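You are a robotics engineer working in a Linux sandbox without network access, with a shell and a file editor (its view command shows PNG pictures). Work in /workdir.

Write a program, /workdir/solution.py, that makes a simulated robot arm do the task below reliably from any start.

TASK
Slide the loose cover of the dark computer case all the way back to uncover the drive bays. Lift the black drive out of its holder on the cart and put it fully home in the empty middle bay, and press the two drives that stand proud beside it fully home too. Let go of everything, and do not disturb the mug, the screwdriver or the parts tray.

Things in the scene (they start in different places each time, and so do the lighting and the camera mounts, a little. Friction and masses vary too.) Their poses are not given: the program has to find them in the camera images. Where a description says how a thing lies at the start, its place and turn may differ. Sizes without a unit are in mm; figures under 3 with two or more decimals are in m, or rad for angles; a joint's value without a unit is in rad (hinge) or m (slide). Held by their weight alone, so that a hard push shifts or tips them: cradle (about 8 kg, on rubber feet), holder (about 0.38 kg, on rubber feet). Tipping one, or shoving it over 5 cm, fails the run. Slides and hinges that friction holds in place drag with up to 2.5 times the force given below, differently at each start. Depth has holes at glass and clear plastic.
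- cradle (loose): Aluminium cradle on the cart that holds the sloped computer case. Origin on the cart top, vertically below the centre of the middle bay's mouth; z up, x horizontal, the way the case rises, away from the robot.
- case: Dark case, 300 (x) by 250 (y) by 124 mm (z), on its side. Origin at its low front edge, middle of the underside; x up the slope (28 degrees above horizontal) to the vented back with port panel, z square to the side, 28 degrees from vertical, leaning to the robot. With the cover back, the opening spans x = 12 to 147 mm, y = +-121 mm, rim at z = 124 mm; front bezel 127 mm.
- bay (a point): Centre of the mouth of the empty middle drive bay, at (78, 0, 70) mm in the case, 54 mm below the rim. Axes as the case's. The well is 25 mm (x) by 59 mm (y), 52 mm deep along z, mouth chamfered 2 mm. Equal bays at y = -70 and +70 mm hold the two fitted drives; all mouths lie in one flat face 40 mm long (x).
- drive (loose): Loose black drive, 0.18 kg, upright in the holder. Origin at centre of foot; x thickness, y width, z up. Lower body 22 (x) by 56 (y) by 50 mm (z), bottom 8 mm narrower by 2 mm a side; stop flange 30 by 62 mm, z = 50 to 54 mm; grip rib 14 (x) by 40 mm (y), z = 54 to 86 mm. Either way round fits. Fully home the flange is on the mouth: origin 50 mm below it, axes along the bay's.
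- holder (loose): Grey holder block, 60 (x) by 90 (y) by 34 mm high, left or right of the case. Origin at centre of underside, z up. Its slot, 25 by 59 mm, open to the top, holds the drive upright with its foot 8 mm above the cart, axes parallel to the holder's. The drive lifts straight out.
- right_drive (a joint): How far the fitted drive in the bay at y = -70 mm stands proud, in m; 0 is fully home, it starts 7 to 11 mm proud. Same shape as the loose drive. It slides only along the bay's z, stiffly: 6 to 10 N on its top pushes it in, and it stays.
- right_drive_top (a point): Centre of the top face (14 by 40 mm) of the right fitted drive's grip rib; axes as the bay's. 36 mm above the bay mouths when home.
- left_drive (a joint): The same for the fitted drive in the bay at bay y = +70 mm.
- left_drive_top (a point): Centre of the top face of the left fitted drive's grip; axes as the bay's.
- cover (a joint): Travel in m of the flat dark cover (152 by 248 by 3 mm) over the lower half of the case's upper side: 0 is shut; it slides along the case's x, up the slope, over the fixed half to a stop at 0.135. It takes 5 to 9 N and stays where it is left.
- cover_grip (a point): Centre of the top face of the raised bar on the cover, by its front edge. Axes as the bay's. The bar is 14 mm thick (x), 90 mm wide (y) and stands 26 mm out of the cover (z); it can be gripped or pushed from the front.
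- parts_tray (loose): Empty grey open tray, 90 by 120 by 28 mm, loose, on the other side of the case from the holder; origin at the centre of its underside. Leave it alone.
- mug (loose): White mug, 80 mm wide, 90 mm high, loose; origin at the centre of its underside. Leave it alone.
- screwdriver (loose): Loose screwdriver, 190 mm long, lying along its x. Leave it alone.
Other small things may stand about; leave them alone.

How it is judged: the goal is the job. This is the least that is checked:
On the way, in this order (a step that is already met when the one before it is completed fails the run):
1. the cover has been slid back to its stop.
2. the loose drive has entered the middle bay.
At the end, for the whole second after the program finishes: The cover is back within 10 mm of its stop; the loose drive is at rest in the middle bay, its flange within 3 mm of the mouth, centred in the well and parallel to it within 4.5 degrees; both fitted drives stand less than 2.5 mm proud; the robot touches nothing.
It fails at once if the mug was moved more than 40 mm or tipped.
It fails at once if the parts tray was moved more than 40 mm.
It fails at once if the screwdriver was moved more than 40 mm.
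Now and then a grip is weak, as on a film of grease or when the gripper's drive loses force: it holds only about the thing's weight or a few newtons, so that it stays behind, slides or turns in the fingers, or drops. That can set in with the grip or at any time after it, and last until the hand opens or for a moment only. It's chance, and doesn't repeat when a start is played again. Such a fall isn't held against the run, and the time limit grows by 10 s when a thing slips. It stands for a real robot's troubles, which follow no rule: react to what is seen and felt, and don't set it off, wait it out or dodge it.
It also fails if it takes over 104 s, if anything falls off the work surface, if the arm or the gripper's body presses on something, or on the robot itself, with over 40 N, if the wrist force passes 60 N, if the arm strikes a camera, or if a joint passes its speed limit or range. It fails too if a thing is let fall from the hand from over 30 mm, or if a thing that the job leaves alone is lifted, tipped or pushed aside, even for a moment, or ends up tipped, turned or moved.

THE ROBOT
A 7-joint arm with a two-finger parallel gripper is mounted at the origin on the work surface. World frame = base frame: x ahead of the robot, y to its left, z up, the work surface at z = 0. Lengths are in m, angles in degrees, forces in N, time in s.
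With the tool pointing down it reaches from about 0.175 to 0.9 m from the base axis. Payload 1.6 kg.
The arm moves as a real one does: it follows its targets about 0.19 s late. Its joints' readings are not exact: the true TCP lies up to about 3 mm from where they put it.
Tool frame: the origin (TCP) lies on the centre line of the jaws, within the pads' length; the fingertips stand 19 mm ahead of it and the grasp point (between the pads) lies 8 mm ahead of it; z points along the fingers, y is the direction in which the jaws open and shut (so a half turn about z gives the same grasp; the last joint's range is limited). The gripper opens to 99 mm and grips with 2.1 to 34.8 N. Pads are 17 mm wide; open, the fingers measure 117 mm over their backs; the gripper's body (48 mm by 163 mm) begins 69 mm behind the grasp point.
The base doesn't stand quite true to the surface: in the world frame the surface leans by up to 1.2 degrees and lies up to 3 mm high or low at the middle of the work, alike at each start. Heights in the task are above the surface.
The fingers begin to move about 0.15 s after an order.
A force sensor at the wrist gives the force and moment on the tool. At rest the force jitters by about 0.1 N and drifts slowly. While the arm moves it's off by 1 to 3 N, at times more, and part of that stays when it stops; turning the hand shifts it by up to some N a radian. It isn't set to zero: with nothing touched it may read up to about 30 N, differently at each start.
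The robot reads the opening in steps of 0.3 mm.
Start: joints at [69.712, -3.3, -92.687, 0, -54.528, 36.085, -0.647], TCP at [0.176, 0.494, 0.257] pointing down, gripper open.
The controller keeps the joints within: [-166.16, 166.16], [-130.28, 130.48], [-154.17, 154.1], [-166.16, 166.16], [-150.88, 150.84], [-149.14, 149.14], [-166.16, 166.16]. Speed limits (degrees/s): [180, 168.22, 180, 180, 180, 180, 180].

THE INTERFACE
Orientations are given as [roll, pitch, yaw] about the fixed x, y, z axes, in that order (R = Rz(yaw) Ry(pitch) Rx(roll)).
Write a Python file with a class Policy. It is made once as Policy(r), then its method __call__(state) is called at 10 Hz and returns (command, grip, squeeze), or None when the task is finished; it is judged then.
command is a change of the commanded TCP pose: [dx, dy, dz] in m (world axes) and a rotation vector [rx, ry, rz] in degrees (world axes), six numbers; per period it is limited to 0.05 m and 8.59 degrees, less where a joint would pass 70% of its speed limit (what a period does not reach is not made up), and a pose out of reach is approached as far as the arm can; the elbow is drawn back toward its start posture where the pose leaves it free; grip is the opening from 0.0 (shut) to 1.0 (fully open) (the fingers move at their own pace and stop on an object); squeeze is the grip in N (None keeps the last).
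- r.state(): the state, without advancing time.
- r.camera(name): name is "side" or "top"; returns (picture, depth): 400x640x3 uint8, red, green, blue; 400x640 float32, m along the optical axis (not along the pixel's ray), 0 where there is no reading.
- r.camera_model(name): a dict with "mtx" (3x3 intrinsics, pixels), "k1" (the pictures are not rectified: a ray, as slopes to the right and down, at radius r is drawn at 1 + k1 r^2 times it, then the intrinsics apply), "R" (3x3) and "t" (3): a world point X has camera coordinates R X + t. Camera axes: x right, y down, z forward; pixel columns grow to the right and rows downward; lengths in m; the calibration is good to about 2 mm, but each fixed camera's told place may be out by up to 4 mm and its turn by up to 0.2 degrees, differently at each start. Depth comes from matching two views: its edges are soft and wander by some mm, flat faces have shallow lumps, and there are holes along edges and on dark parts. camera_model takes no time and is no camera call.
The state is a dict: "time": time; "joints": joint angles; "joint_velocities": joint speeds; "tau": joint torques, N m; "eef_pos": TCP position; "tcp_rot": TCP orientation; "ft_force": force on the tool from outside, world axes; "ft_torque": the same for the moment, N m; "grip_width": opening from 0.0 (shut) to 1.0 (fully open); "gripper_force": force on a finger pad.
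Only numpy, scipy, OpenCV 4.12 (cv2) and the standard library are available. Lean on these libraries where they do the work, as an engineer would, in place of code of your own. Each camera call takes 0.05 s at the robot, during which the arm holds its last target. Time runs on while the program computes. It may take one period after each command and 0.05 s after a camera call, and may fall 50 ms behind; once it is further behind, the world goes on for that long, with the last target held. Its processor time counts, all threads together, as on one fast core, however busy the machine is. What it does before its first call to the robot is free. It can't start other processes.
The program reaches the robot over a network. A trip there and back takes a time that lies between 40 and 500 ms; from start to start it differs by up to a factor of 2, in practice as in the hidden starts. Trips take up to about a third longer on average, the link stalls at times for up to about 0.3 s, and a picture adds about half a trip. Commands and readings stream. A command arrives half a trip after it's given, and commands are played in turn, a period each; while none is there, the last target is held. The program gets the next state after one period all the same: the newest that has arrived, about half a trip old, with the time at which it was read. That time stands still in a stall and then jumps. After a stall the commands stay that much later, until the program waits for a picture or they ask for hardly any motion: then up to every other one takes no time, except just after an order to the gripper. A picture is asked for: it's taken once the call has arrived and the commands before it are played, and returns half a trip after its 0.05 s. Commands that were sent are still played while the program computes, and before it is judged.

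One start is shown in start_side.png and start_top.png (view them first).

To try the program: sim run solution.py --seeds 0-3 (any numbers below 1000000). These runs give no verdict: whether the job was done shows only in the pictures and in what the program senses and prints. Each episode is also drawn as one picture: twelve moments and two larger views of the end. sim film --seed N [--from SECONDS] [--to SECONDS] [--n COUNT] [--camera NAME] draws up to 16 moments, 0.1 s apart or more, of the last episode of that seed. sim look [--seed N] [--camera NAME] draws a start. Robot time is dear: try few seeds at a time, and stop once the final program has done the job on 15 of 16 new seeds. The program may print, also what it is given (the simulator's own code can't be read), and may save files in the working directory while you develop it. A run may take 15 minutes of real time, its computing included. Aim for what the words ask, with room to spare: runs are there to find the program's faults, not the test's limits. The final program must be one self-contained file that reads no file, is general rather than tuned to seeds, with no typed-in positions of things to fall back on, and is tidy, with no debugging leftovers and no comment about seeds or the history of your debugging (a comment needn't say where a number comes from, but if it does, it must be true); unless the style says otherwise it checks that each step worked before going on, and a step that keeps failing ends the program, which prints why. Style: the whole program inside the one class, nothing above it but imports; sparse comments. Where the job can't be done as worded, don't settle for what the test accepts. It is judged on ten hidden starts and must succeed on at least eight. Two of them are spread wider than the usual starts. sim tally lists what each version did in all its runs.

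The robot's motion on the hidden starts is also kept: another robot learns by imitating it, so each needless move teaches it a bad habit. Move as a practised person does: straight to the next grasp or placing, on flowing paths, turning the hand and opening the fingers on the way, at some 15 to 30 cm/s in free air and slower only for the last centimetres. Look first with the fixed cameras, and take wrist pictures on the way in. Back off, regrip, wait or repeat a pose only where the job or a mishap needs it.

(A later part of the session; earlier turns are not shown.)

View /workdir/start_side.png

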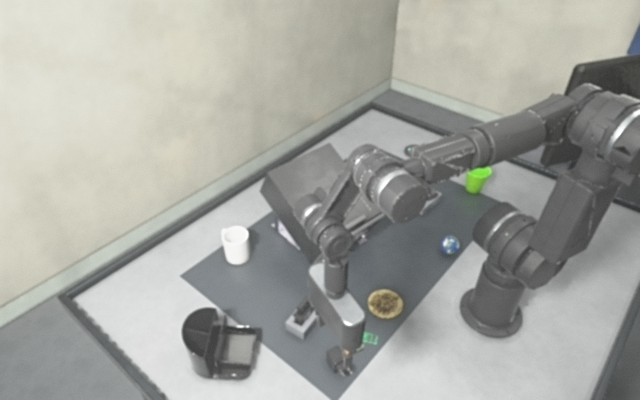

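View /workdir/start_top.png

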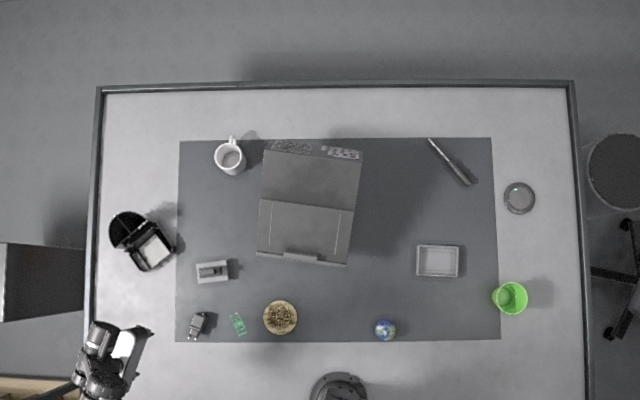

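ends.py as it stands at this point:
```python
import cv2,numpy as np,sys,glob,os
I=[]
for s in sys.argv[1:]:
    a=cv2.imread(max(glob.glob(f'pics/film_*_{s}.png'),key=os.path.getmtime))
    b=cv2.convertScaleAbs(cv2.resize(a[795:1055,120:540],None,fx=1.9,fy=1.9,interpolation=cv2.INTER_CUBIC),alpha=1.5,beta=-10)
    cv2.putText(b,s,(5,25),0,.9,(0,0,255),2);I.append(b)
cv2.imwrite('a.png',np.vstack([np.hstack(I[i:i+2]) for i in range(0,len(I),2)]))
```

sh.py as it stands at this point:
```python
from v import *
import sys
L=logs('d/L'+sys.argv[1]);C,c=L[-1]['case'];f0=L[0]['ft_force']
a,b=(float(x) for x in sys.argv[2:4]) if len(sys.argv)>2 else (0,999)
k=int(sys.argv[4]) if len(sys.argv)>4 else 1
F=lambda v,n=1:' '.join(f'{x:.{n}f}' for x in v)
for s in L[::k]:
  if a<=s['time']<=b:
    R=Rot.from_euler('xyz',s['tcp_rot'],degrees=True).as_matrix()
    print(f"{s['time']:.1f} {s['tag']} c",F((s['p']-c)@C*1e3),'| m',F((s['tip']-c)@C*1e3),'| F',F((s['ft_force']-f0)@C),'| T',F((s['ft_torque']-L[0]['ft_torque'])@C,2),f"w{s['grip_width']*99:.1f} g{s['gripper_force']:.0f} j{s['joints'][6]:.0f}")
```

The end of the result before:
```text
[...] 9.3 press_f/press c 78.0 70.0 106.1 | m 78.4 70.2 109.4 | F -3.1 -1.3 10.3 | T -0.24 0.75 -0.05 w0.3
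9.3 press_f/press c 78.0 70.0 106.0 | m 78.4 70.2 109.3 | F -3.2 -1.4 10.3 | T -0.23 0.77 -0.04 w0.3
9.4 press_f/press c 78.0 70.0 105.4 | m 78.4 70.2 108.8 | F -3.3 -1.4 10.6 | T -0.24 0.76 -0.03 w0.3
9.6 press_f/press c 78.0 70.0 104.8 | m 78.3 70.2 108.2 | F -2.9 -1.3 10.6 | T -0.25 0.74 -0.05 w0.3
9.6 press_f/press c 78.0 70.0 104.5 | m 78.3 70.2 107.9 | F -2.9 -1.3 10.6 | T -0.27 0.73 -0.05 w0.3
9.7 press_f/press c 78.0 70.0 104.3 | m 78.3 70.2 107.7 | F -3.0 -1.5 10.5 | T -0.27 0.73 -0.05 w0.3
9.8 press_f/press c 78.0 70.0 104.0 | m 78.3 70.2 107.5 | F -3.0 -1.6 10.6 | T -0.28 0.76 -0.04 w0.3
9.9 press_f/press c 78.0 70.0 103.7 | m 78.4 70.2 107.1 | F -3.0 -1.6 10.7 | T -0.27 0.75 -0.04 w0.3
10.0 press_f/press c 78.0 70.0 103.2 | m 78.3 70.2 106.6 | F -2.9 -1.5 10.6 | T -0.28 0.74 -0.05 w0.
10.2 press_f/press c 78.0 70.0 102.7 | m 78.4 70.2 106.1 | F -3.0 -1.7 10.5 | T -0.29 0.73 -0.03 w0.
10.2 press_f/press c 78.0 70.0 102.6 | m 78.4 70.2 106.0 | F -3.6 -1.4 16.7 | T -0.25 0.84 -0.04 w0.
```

```bash
cd /workdir; sim run solution.py --seeds 300-307 | grep -v drawn; python3 ends.py 300 301 302 303 304 305 306 307
```

View /workdir/a.png

```text
seed 300: ran (32.93 s, 0.07 s of it while the program computed)
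  peaks (forces smoothed over 0.04 s; joint_speed as a share of its limit): {'wrist_N': 33.06, 'joint_speed': 0.3}
seed 301: ran (30.12 s, 0.12 s of it while the program computed)
  peaks (forces smoothed over 0.04 s; joint_speed as a share of its limit): {'wrist_N': 39.19, 'joint_speed': 0.46}
seed 302: ran (26.12 s, 0.28 s of it while the program computed)
  peaks (forces smoothed over 0.04 s; joint_speed as a share of its limit): {'wrist_N': 34.89, 'joint_speed': 0.33}
seed 303: ran (27.88 s, 0.12 s of it while the program computed)
  peaks (forces smoothed over 0.04 s; joint_speed as a share of its limit): {'wrist_N': 36.94, 'joint_speed': 0.35}
seed 304: ran (25.33 s, 0.09 s of it while the program computed)
  peaks (forces smoothed over 0.04 s; joint_speed as a share of its limit): {'wrist_N': 30.72, 'joint_speed': 0.3}
seed 305: ran (27.38 s, 0.05 s of it while the program computed)
  peaks (forces smoothed over 0.04 s; joint_speed as a share of its limit): {'wrist_N': 35.39, 'joint_speed': 0.47}
seed 306: ran (32.59 s, 0.15 s of it while the program computed)
  peaks (forces smoothed over 0.04 s; joint_speed as a share of its limit): {'wrist_N': 32.88, 'joint_speed': 0.36}
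seed 307: ran (27.99 s, 0.11 s of it while the program computed)
  peaks (forces smoothed over 0.04 s; joint_speed as a share of its limit): {'wrist_N': 34.9, 'joint_speed': 0.44}
8 run
```

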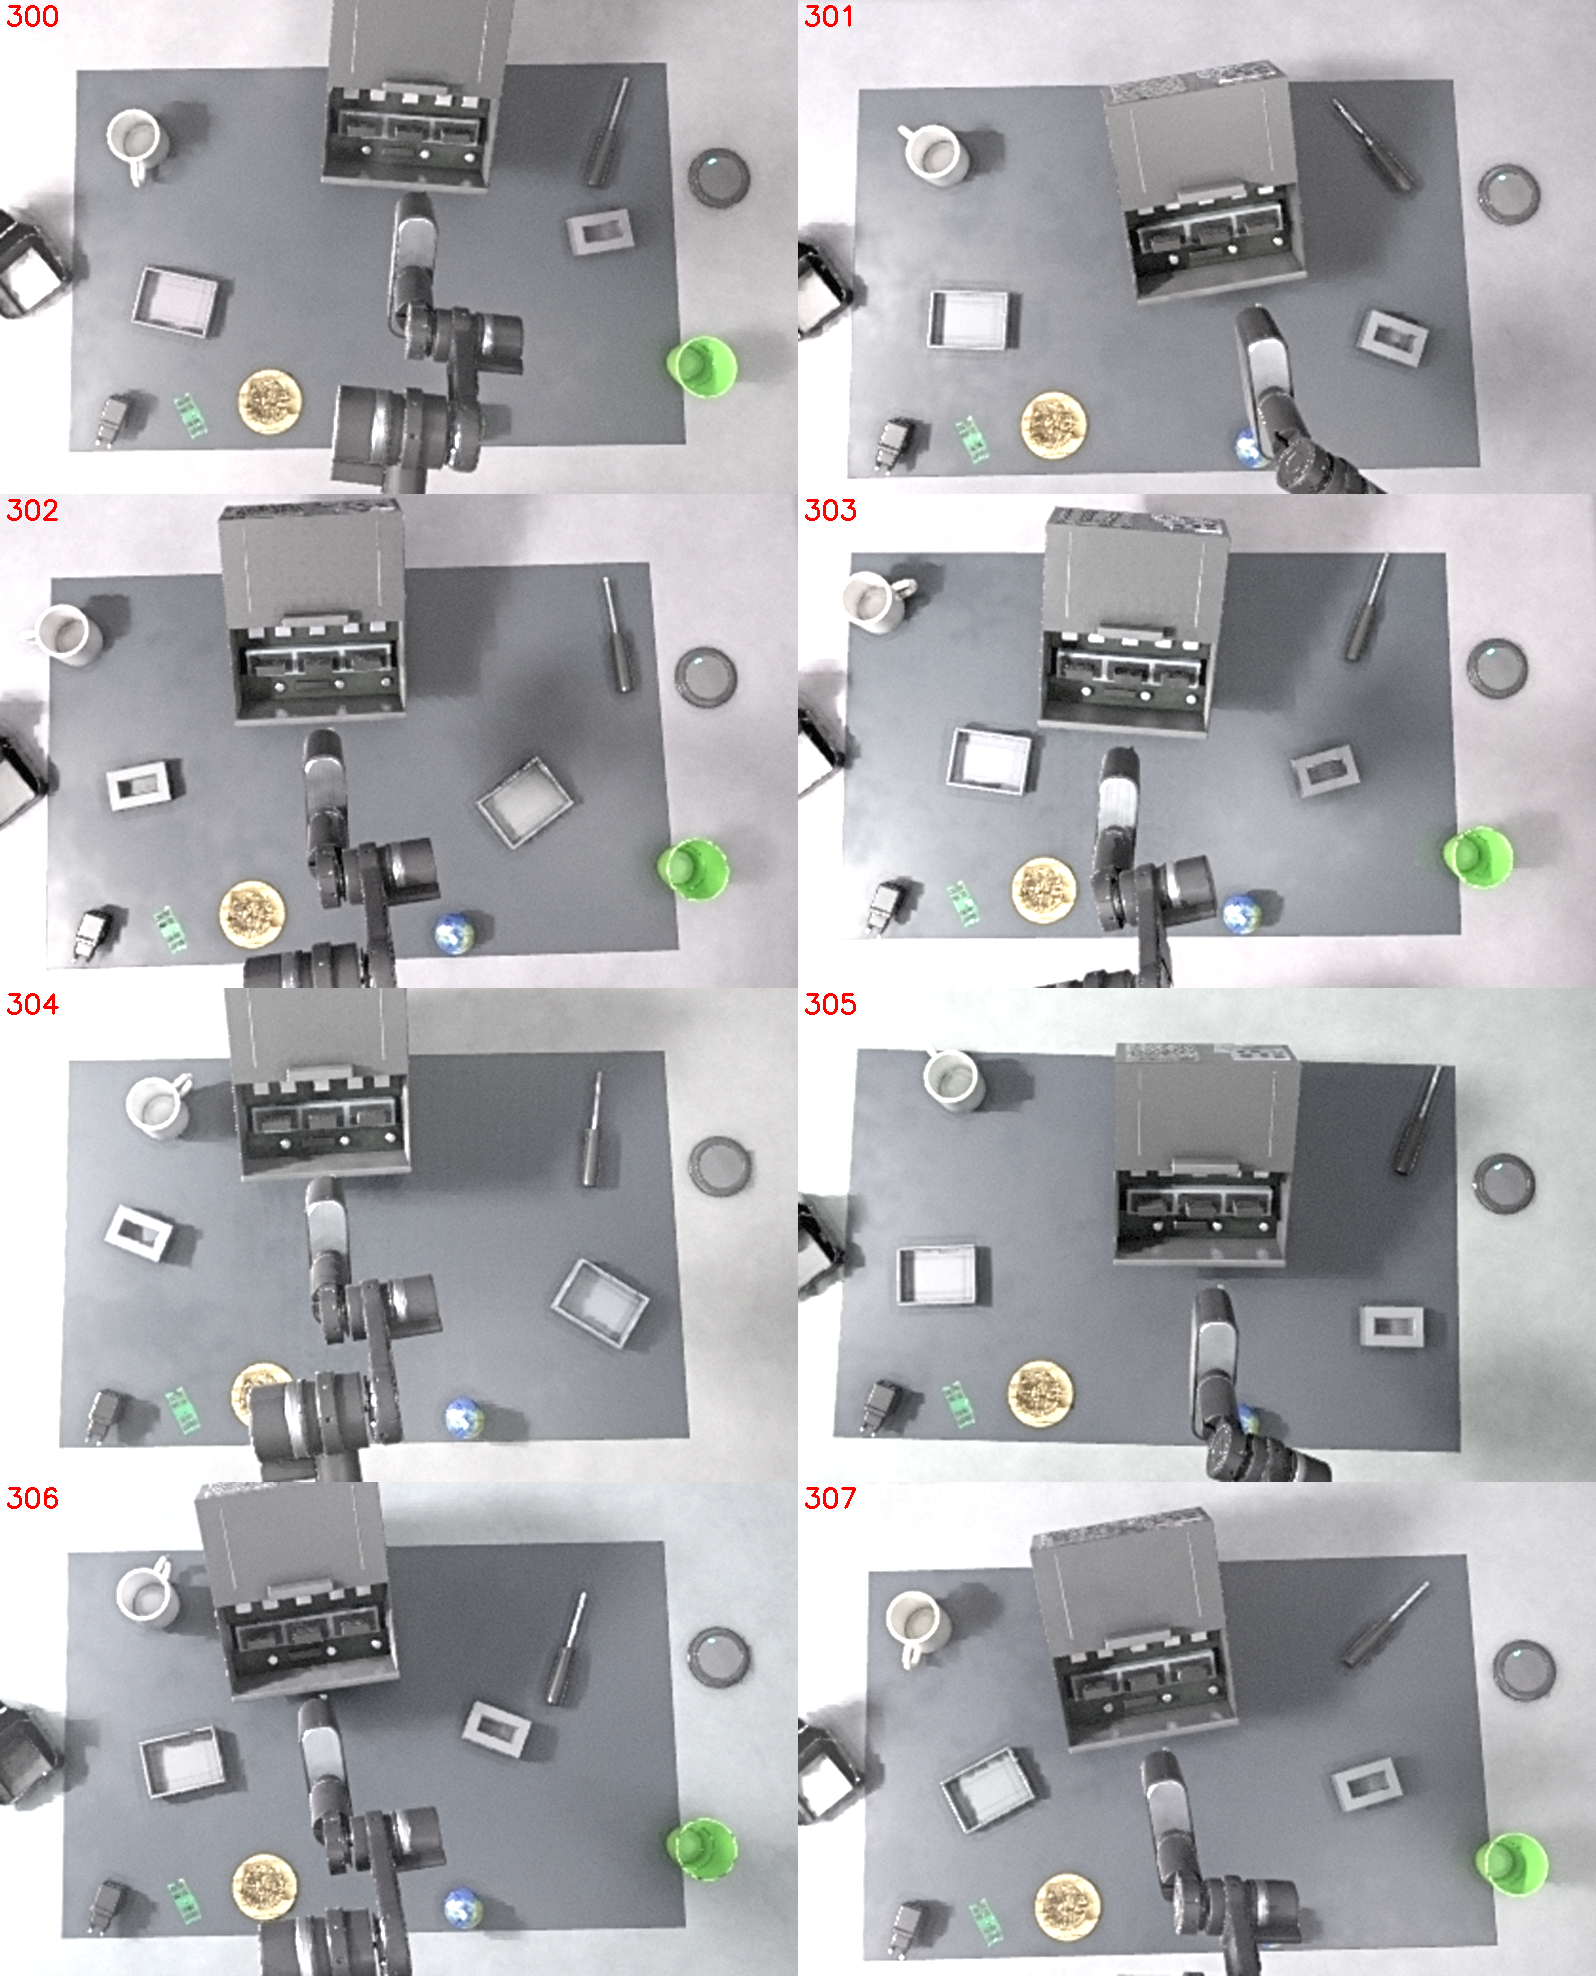

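```bash
cd /workdir; sim run solution.py --seeds 308-315 | grep -v drawn; python3 ends.py 308 309 310 311 312 313 314 315; for s in 300 306; do sim film --seed $s --from 10 --to 31 --n 16 --camera side; done; python3 -c "
import cv2,glob,numpy as np
cv2.imwrite('b.png',np.vstack([cv2.imread(glob.glob(f'pics/part_*_{s}.png')[0]) for s in (300,306)]))"
```

View /workdir/a.png

View /workdir/b.png

```text
seed 308: ran (27.59 s, 0.11 s of it while the program computed)
  peaks (forces smoothed over 0.04 s; joint_speed as a share of its limit): {'wrist_N': 37.86, 'joint_speed': 0.29}
seed 309: ran (28.8 s, 0.16 s of it while the program computed)
  peaks (forces smoothed over 0.04 s; joint_speed as a share of its limit): {'wrist_N': 38.6, 'joint_speed': 0.36}
seed 310: ran (24.79 s, 0.17 s of it while the program computed)
  peaks (forces smoothed over 0.04 s; joint_speed as a share of its limit): {'wrist_N': 33.13, 'joint_speed': 0.4}
seed 311: ran (24.98 s, 0.07 s of it while the program computed)
  peaks (forces smoothed over 0.04 s; joint_speed as a share of its limit): {'wrist_N': 32.75, 'joint_speed': 0.38}
seed 312: ran (27.89 s, 0.18 s of it while the program computed)
  peaks (forces smoothed over 0.04 s; joint_speed as a share of its limit): {'wrist_N': 37.82, 'joint_speed': 0.39}
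seed 313: ran (27.57 s, 0.23 s of it while the program computed)
  peaks (forces smoothed over 0.04 s; joint_speed as a share of its limit): {'wrist_N': 36.16, 'joint_speed': 0.34}
seed 314: ran (28.53 s, 0.06 s of it while the program computed)
  peaks (forces smoothed over 0.04 s; joint_speed as a share of its limit): {'wrist_N': 34.4, 'joint_speed': 0.38}
seed 315: ran (32.12 s, 0.26 s of it while the program computed)
  peaks (forces smoothed over 0.04 s; joint_speed as a share of its limit): {'wrist_N': 40.28, 'joint_speed': 0.42}
8 run
picture: /workdir/pics/part_2_300.png
picture: /workdir/pics/part_3_306.png
```

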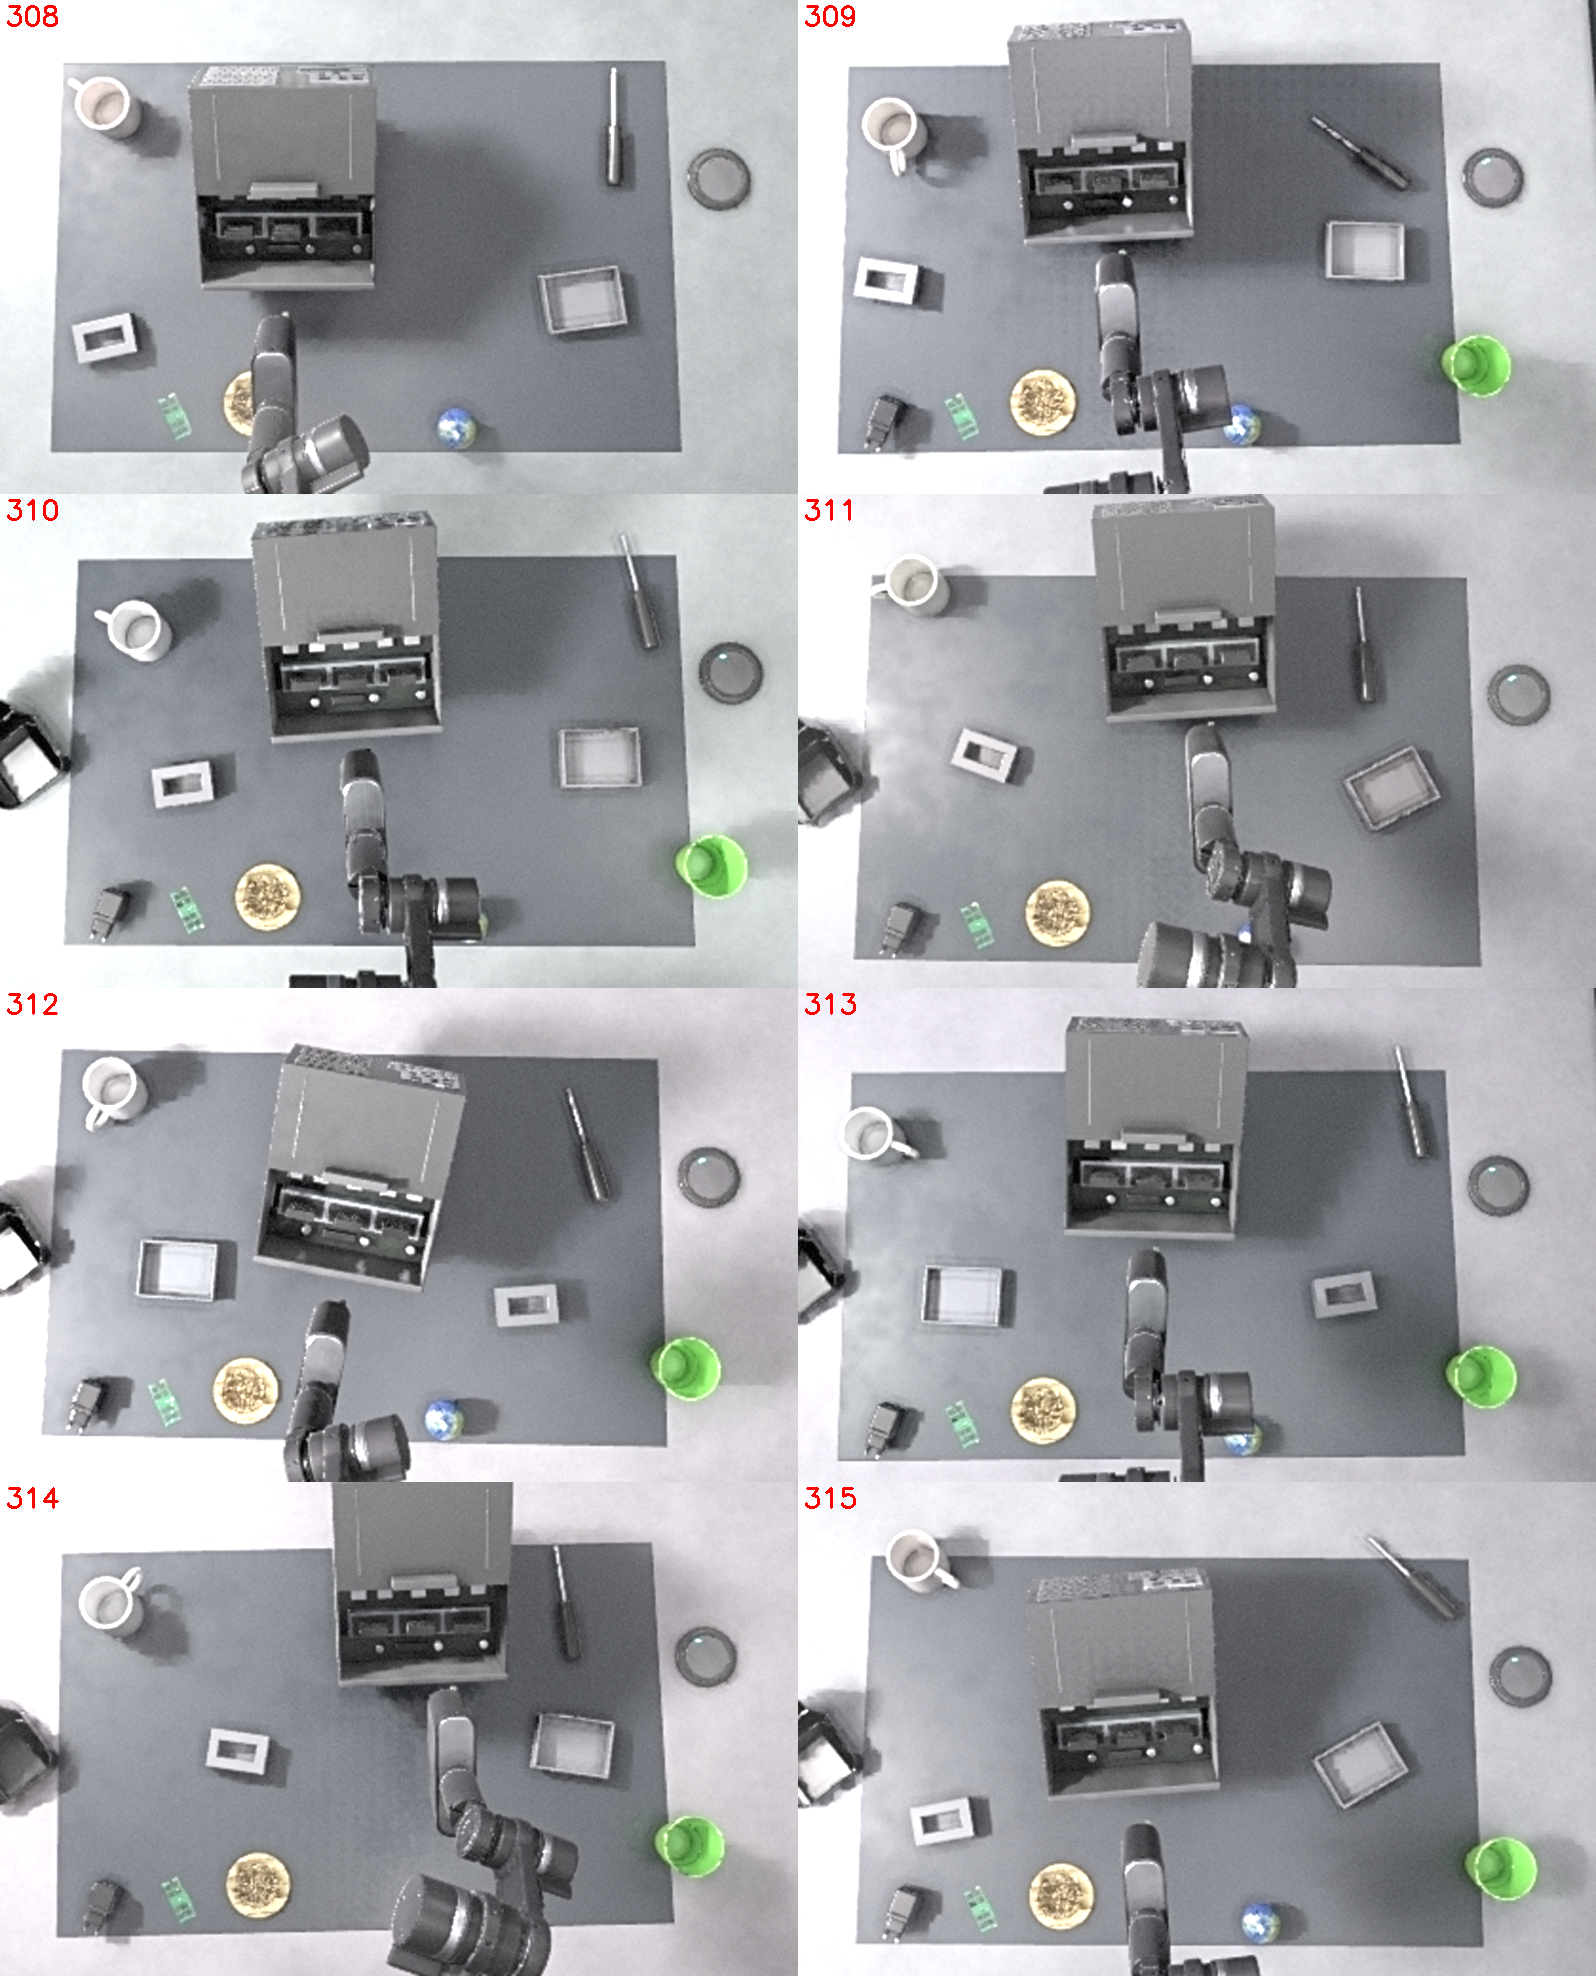

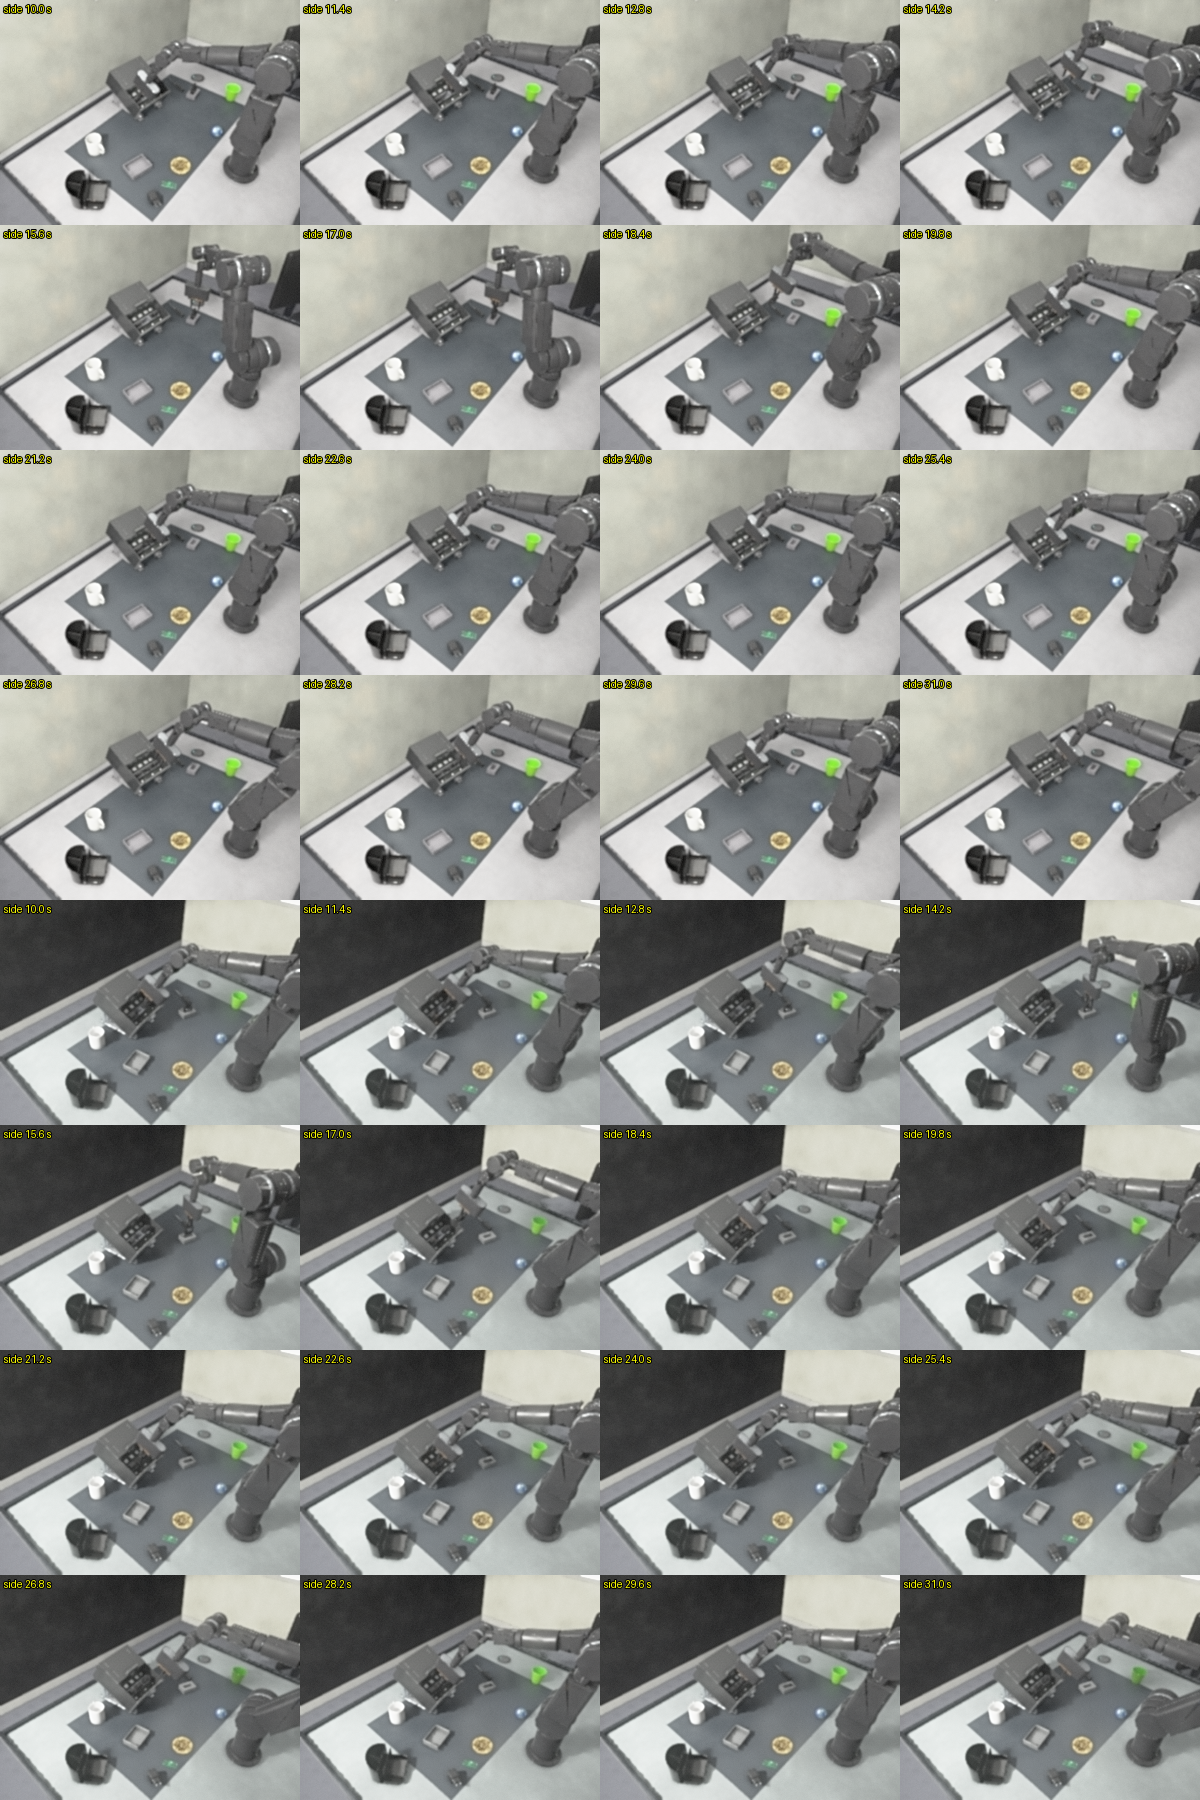

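```bash
cd /workdir; sim run exp.py --seeds 300; sim run exp.py --seeds 306; for k in 29 30; do python3 sh.py $k | grep -E "seat|let_go" | tail -22 | cut -c1-130; echo; done
```

```text
seed 300: ran (27.5 s)
  peaks (forces smoothed over 0.04 s; joint_speed as a share of its limit): {'wrist_N': 33.3, 'joint_speed': 0.3}
  printed:
    log 29
     slide_cover@0.0(-332,506,422) press_fitted/press@5.9(146,0,141) pick@12.9(78,-69,106) pick/close@15.6(-52,-323,100) carry@16.1(-58,-323,88) enter@19.1(77,-1,166) seat@22.2(78,0,121) let_go@23.6(79,0,86) withdraw@24.2(81,1,86) @25.7(18,1,245) 
     offset [-0.2  0.  -1.3] tops [np.float64(103.6), np.float64(106.7), np.float64(104.1)] 154.4
seed 300 drawn, picture: /workdir/pics/film_72_300.png
1 run
seed 306: ran (26.62 s, 0.09 s of it while the program computed)
  peaks (forces smoothed over 0.04 s; joint_speed as a share of its limit): {'wrist_N': 33.9, 'joint_speed': 0.36}
  printed:
    log 30
     slide_cover@0.0(-217,461,366) press_fitted/press@5.7(146,1,140) pick@11.7(78,-69,106) pick/close@14.4(-104,-271,127) carry@14.9(-110,-272,116) enter@17.8(77,-1,169) seat@21.0(78,0,121) let_go@22.8(79,0,84) withdraw@23.3(81,1,84) @24.8(14,1,248) 
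     offset [-0.4  0.   5.3] tops [np.float64(105.0), np.float64(107.4), np.float64(104.9)] 155.5
seed 306 drawn, picture: /workdir/pics/film_73_306.png
1 run
22.2 seat c 78.0 -0.0 114.4 | m 78.2 0.3 120.7 | F -1.3 -0.0 -1.7 | T 0.02 0.47 0.04 w14.0 g30 j-92
22.2 seat c 78.0 -0.0 109.4 | m 78.2 0.4 120.2 | F -1.1 -0.1 -1.7 | T 0.03 0.47 0.04 w14.0 g30 j-92
22.4 seat c 78.0 -0.0 103.4 | m 78.2 0.4 119.4 | F -1.3 -0.2 -1.7 | T 0.02 0.49 0.04 w14.0 g30 j-92
22.5 seat c 78.0 -0.0 97.4 | m 78.4 0.4 118.7 | F -0.9 -0.4 -1.9 | T 0.01 0.37 0.04 w14.0 g9 j-92
22.5 seat c 78.0 -0.0 91.7 | m 78.6 0.4 118.2 | F -1.1 -0.4 -1.7 | T 0.03 0.41 0.05 w14.0 g9 j-92
22.7 seat c 78.0 -0.0 88.9 | m 78.9 0.4 115.3 | F -1.2 -0.6 -1.4 | T 0.03 0.41 0.03 w14.0 g9 j-92
22.8 seat c 78.0 -0.0 87.4 | m 78.8 0.4 111.0 | F -0.8 -0.7 -2.0 | T 0.02 0.42 0.04 w14.0 g9 j-92
22.9 seat c 78.0 -0.0 86.5 | m 78.3 0.4 104.9 | F -1.2 -0.4 -1.2 | T 0.02 0.42 0.03 w14.0 g9 j-92
23.0 seat c 78.0 -0.0 85.6 | m 78.0 0.4 98.9 | F -0.9 -0.4 -1.5 | T 0.04 0.42 0.04 w14.0 g9 j-92
23.1 seat c 78.0 -0.0 84.7 | m 77.7 0.4 93.7 | F -1.1 -0.1 -1.8 | T 0.03 0.42 0.05 w14.0 g9 j-92
23.2 seat c 78.0 -0.0 83.8 | m 77.6 0.4 90.2 | F -1.5 -0.1 -2.1 | T 0.02 0.44 0.05 w14.0 g9 j-92
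23.3 seat c 78.0 -0.0 83.0 | m 78.0 0.4 88.5 | F -1.4 0.0 -2.1 | T 0.01 0.43 0.05 w14.0 g9 j-92
23.4 seat c 78.0 -0.0 83.0 | m 78.5 0.4 87.5 | F -1.2 -0.2 -2.1 | T 0.02 0.42 0.05 w14.0 g9 j-92
23.5 seat c 78.0 -0.0 83.0 | m 78.7 0.4 86.7 | F -1.1 -0.2 -2.1 | T 0.02 0.42 0.03 w14.0 g9 j-92
23.6 seat c 78.0 -0.0 82.8 | m 78.6 0.4 85.8 | F -1.1 -0.2 -2.3 | T 0.01 0.42 0.04 w14.0 g9 j-92
23.6 let_go c 78.6 0.4 85.5 | m 78.6 0.4 85.5 | F -5.2 -0.3 12.3 | T 0.01 1.11 0.04 w14.0 g9 j-92
23.8 let_go/wait c 78.6 0.4 85.5 | m 78.6 0.4 85.4 | F -6.6 0.0 18.2 | T 0.02 1.31 0.05 w14.0 g9 j-92
23.9 let_go/wait c 78.6 0.4 85.5 | m 78.6 0.4 85.4 | F -7.1 -0.2 19.6 | T 0.03 1.41 0.05 w14.0 g9 j-92
24.0 let_go/wait c 78.6 0.4 85.5 | m 78.6 0.4 85.4 | F -7.3 -0.1 20.4 | T 0.01 1.46 0.05 w14.0 g9 j-92
24.1 let_go/wait c 78.6 0.4 85.5 | m 78.6 0.5 85.5 | F -6.2 -1.5 14.5 | T -0.22 1.25 0.04 w14.0 g9 j-92

21.1 seat c 78.0 -0.0 109.1 | m 78.1 0.4 120.0 | F -1.2 -0.0 -1.9 | T 0.09 0.35 -0.00 w13.7 g30 j-91
21.2 seat c 78.0 -0.0 103.1 | m 78.3 0.4 119.5 | F -1.3 -0.2 -1.8 | T 0.08 0.35 -0.01 w13.7 g30 j-91
21.3 seat c 78.0 -0.0 97.1 | m 78.4 0.4 118.8 | F -1.2 -0.0 -1.7 | T 0.09 0.34 -0.02 w13.7 g30 j-91
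21.4 seat c 78.0 -0.0 91.5 | m 78.4 0.4 118.1 | F -1.2 -0.1 -1.6 | T 0.09 0.34 -0.03 w14.0 g9 j-91
21.5 seat c 78.0 -0.0 88.8 | m 78.7 0.4 116.2 | F -1.0 -0.0 -1.2 | T 0.10 0.34 -0.03 w14.0 g9 j-91
21.6 seat c 78.0 -0.0 87.4 | m 78.9 0.4 113.0 | F -1.4 -0.4 -1.5 | T 0.09 0.34 -0.02 w14.0 g9 j-91
21.7 seat c 78.0 -0.0 86.5 | m 78.7 0.4 108.4 | F -1.3 -0.5 -1.7 | T 0.08 0.34 -0.02 w14.0 g9 j-91
21.8 seat c 78.0 -0.0 85.6 | m 78.2 0.3 101.5 | F -1.4 -0.6 -1.9 | T 0.07 0.34 -0.03 w14.0 g9 j-91
21.9 seat c 78.0 -0.0 84.7 | m 77.9 0.3 95.8 | F -1.0 -0.4 -1.7 | T 0.05 0.33 -0.03 w14.0 g9 j-91
22.0 seat c 78.0 -0.0 83.8 | m 77.7 0.3 92.4 | F -1.0 -0.5 -1.8 | T 0.05 0.34 -0.03 w14.0 g9 j-91
22.1 seat c 78.0 -0.0 83.0 | m 77.7 0.3 89.5 | F -1.2 -0.4 -1.8 | T 0.03 0.34 -0.02 w14.0 g9 j-91
22.2 seat c 78.0 -0.0 83.0 | m 78.3 0.3 87.9 | F -1.2 -0.3 -1.7 | T 0.01 0.35 -0.02 w14.0 g9 j-91
22.3 seat c 78.0 -0.0 83.0 | m 78.7 0.3 87.0 | F -1.3 -0.6 -1.6 | T -0.01 0.35 -0.02 w14.0 g9 j-91
22.4 seat c 78.0 -0.0 83.0 | m 78.8 0.3 86.3 | F -1.0 -0.5 -1.4 | T -0.03 0.35 -0.03 w14.0 g9 j-91
22.5 seat c 78.0 -0.0 82.1 | m 78.6 0.3 85.1 | F -1.1 -0.8 -1.6 | T -0.03 0.33 -0.02 w14.0 g9 j-91
22.6 seat c 78.0 -0.0 81.2 | m 78.5 0.3 84.2 | F -1.1 -0.5 -1.7 | T -0.03 0.33 -0.02 w14.0 g9 j-91
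22.7 seat c 78.0 -0.0 81.1 | m 78.8 0.3 84.1 | F -2.3 -0.7 3.7 | T -0.06 0.52 -0.02 w14.0 g9 j-91
22.8 let_go c 78.8 0.3 84.1 | m 78.8 0.3 84.1 | F -2.9 -0.6 8.1 | T -0.07 0.61 -0.03 w14.0 g9 j-91
22.9 let_go/wait c 78.8 0.3 84.1 | m 78.8 0.3 84.0 | F -4.4 -0.5 12.6 | T -0.05 0.85 -0.01 w14.0 g9 j-91
23.0 let_go/wait c 78.8 0.3 84.1 | m 78.9 0.4 83.9 | F -5.3 -0.5 17.8 | T -0.01 1.03 -0.01 w14.0 g9 j-91
23.1 let_go/wait c 78.8 0.3 84.1 | m 78.8 0.4 83.5 | F -5.3 -0.7 17.4 | T -0.03 0.98 0.00 w14.0 g9 j-91
23.2 let_go/wait c 78.8 0.3 84.1 | m 80.2 0.6 83.6 | F 0.1 -0.3 0.1 | T 0.07 0.17 -0.01 w19.7 g0 j-91
```

```bash
cd /workdir; grep -nE "print|open\(|seed|pickle|#" solution.py; head -12 solution.py; sim tally | tail -12; mkdir -p dev; mv an*.py core.py mot.txt task.txt exp.* wrap.txt drop.txt inj.txt per.py probe.py sh.py v.py ends.py a.png b.png c.png d dev/; rm -rf __pycache__; ls
```

```text
23:    GRIP_HEIGHT = 0.064  # fingertips above the drive's foot
24:    BAR_STOP = 146.4  # case x of the shut fingertips with the cover at its stop
25:    RIB_HOME = 106.0  # case z of a seated drive's top
29:    # Side walls, front wall and bezel, in the case's frame.
32:    HAND = np.array([[0, -1, 0], [-1, 0, 0], [0, 0, -1.0]])  # jaws across a part's x
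52:            print("Giving up:", why)
55:    # ---- seeing
130:        # The two bright lines on the cover fix y and yaw.
261:    # ---- moving
295:        # The hand, the base joint and the last joint all stay under the turn rate.
365:    # ---- feeling
399:    # ---- the job
418:            # The wrist gives about 1.4 N/mm, so the target runs ahead of the cover.
455:        # Both tops must end at one height; the higher one is pressed again, harder.
522:            # After a slip the drive may hang low: a lighter grip lets it give way if it lands early.
540:            # The moment at the wrist tells which side of the drive has landed.
608:        # Jaw axis, place along the drive, width, reach of the drive round that place, cost.
684:        # Stand it on its foot if the hand can stay above the cart, else lay it on the side facing away from the hand.
778:                continue  # its foot never left the holder's slot
import itertools

import cv2
import numpy as np
from scipy import ndimage, optimize
from scipy.spatial.transform import Rotation as Rot, Slerp


class Policy:
    """Opens the cover, presses the fitted drives home, then fits the loose drive.

    Positions are of the fingertips: in m in the world, in mm in the case's frame.
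version 10, exp.py: 1 runs, on seeds 11; peak wrist force 39 N, highest fall 115 mm, largest shift of a thing to be left alone 2 mm
version 11, exp.py: 3 runs, on seeds 12-14; peak wrist force 40 N, highest fall 163 mm, largest shift of a thing to be left alone 2 mm
version 12, exp.py: 1 runs, on seeds 13; peak wrist force 40 N, highest fall 69 mm, largest shift of a thing to be left alone 3 mm
version 13, exp.py: 1 runs, on seeds 11; peak wrist force 41 N, highest fall 102 mm, largest shift of a thing to be left alone 10 mm
version 14, exp.py: 1 runs, on seeds 13; peak wrist force 41 N, highest fall 74 mm, largest shift of a thing to be left alone 3 mm
version 15, exp.py: 1 runs, on seeds 11; peak wrist force 41 N, highest fall 119 mm, largest shift of a thing to be left alone 2 mm
version 16, exp.py: 4 runs, on seeds 15-18; peak wrist force 39 N, highest fall 10 mm, largest shift of a thing to be left alone 4 mm
version 17, solution.py: 4 runs, on seeds 100-103; peak wrist force 44 N, highest fall 0 mm, largest shift of a thing to be left alone 2 mm
version 18, exp.py: 2 runs, on seeds 103,204; peak wrist force 54 N, highest fall 0 mm, largest shift of a thing to be left alone 0 mm
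version 19, solution.py: 8 runs, on seeds 200-207; peak wrist force 54 N, highest fall 2 mm, largest shift of a thing to be left alone 2 mm
version 20, exp.py: 4 runs, on seeds 7,204,300,306; peak wrist force 38 N, highest fall 0 mm, largest shift of a thing to be left alone 3 mm
version 21, solution.py as it stands: 16 runs, on seeds 300-315; peak wrist force 40 N, highest fall 0 mm, largest shift of a thing to be left alone 4 mm
dev
pics
solution.py
start_side.png
start_top.png
```

```bash
cd /workdir; sim tally | head -12; cd dev; cp ../solution.py s_copy.py; python3 - <<'E'
import pickle,glob,numpy as np,cv2
I=[]
for k in (21,22,23,24,28,29):
    f=sorted(glob.glob(f'd/I{k}_*'));a,b=[pickle.load(open(x,'rb'))['gray'] for x in (f[0],f[-1])]
    d=np.clip((b-a-np.median(b-a))*500+128,0,255).astype('u1')
    I.append(cv2.resize(d[100:370,100:560],None,fx=1.7,fy=1.7))
cv2.imwrite('a.png',np.vstack([np.hstack(I[i:i+2]) for i in(0,2,4)]))
E
rm s_copy.py
```

View /workdir/dev/a.png

```text
versions 1-9: 27 runs
version 10, exp.py: 1 runs, on seeds 11; peak wrist force 39 N, highest fall 115 mm, largest shift of a thing to be left alone 2 mm
version 11, exp.py: 3 runs, on seeds 12-14; peak wrist force 40 N, highest fall 163 mm, largest shift of a thing to be left alone 2 mm
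version 12, exp.py: 1 runs, on seeds 13; peak wrist force 40 N, highest fall 69 mm, largest shift of a thing to be left alone 3 mm
version 13, exp.py: 1 runs, on seeds 11; peak wrist force 41 N, highest fall 102 mm, largest shift of a thing to be left alone 10 mm
version 14, exp.py: 1 runs, on seeds 13; peak wrist force 41 N, highest fall 74 mm, largest shift of a thing to be left alone 3 mm
version 15, exp.py: 1 runs, on seeds 11; peak wrist force 41 N, highest fall 119 mm, largest shift of a thing to be left alone 2 mm
version 16, exp.py: 4 runs, on seeds 15-18; peak wrist force 39 N, highest fall 10 mm, largest shift of a thing to be left alone 4 mm
version 17, solution.py: 4 runs, on seeds 100-103; peak wrist force 44 N, highest fall 0 mm, largest shift of a thing to be left alone 2 mm
version 18, exp.py: 2 runs, on seeds 103,204; peak wrist force 54 N, highest fall 0 mm, largest shift of a thing to be left alone 0 mm
version 19, solution.py: 8 runs, on seeds 200-207; peak wrist force 54 N, highest fall 2 mm, largest shift of a thing to be left alone 2 mm
version 20, exp.py: 4 runs, on seeds 7,204,300,306; peak wrist force 38 N, highest fall 0 mm, largest shift of a thing to be left alone 3 mm
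```

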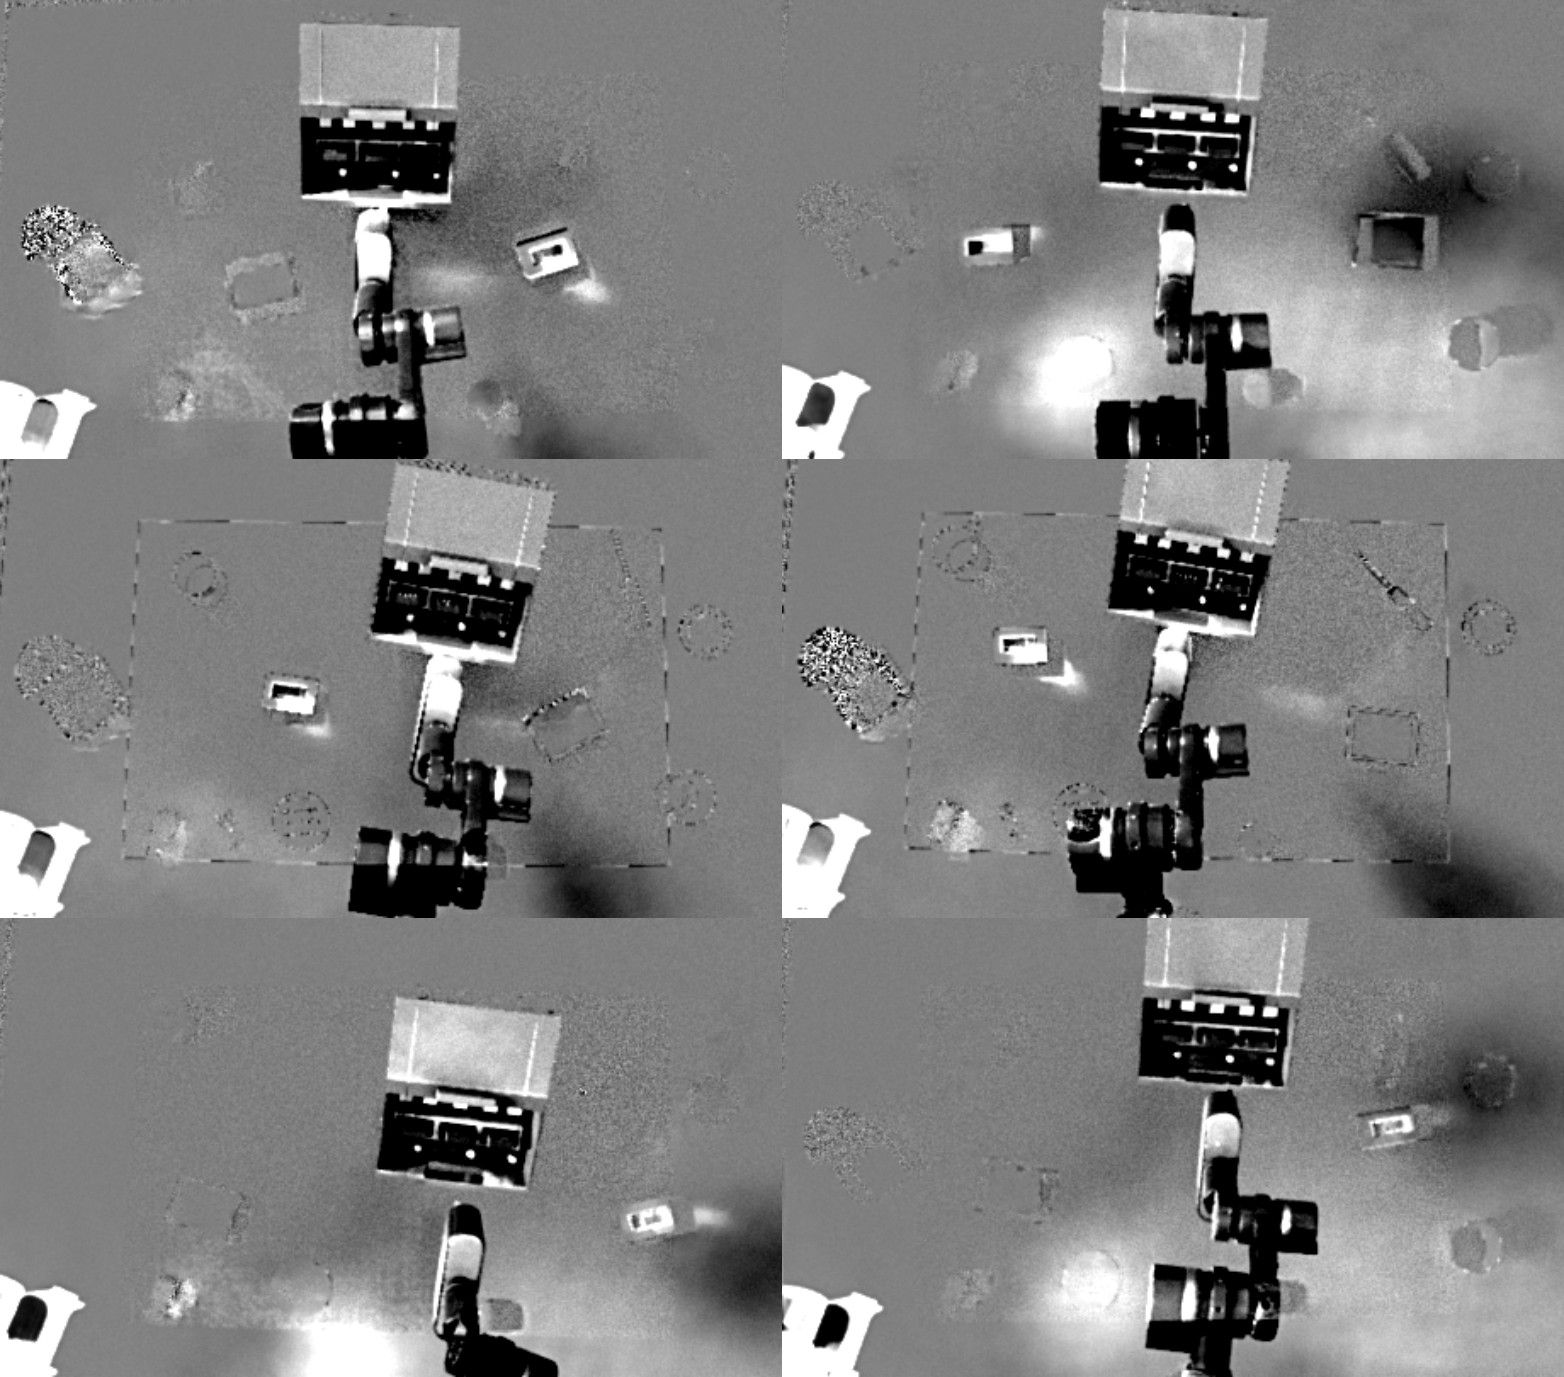

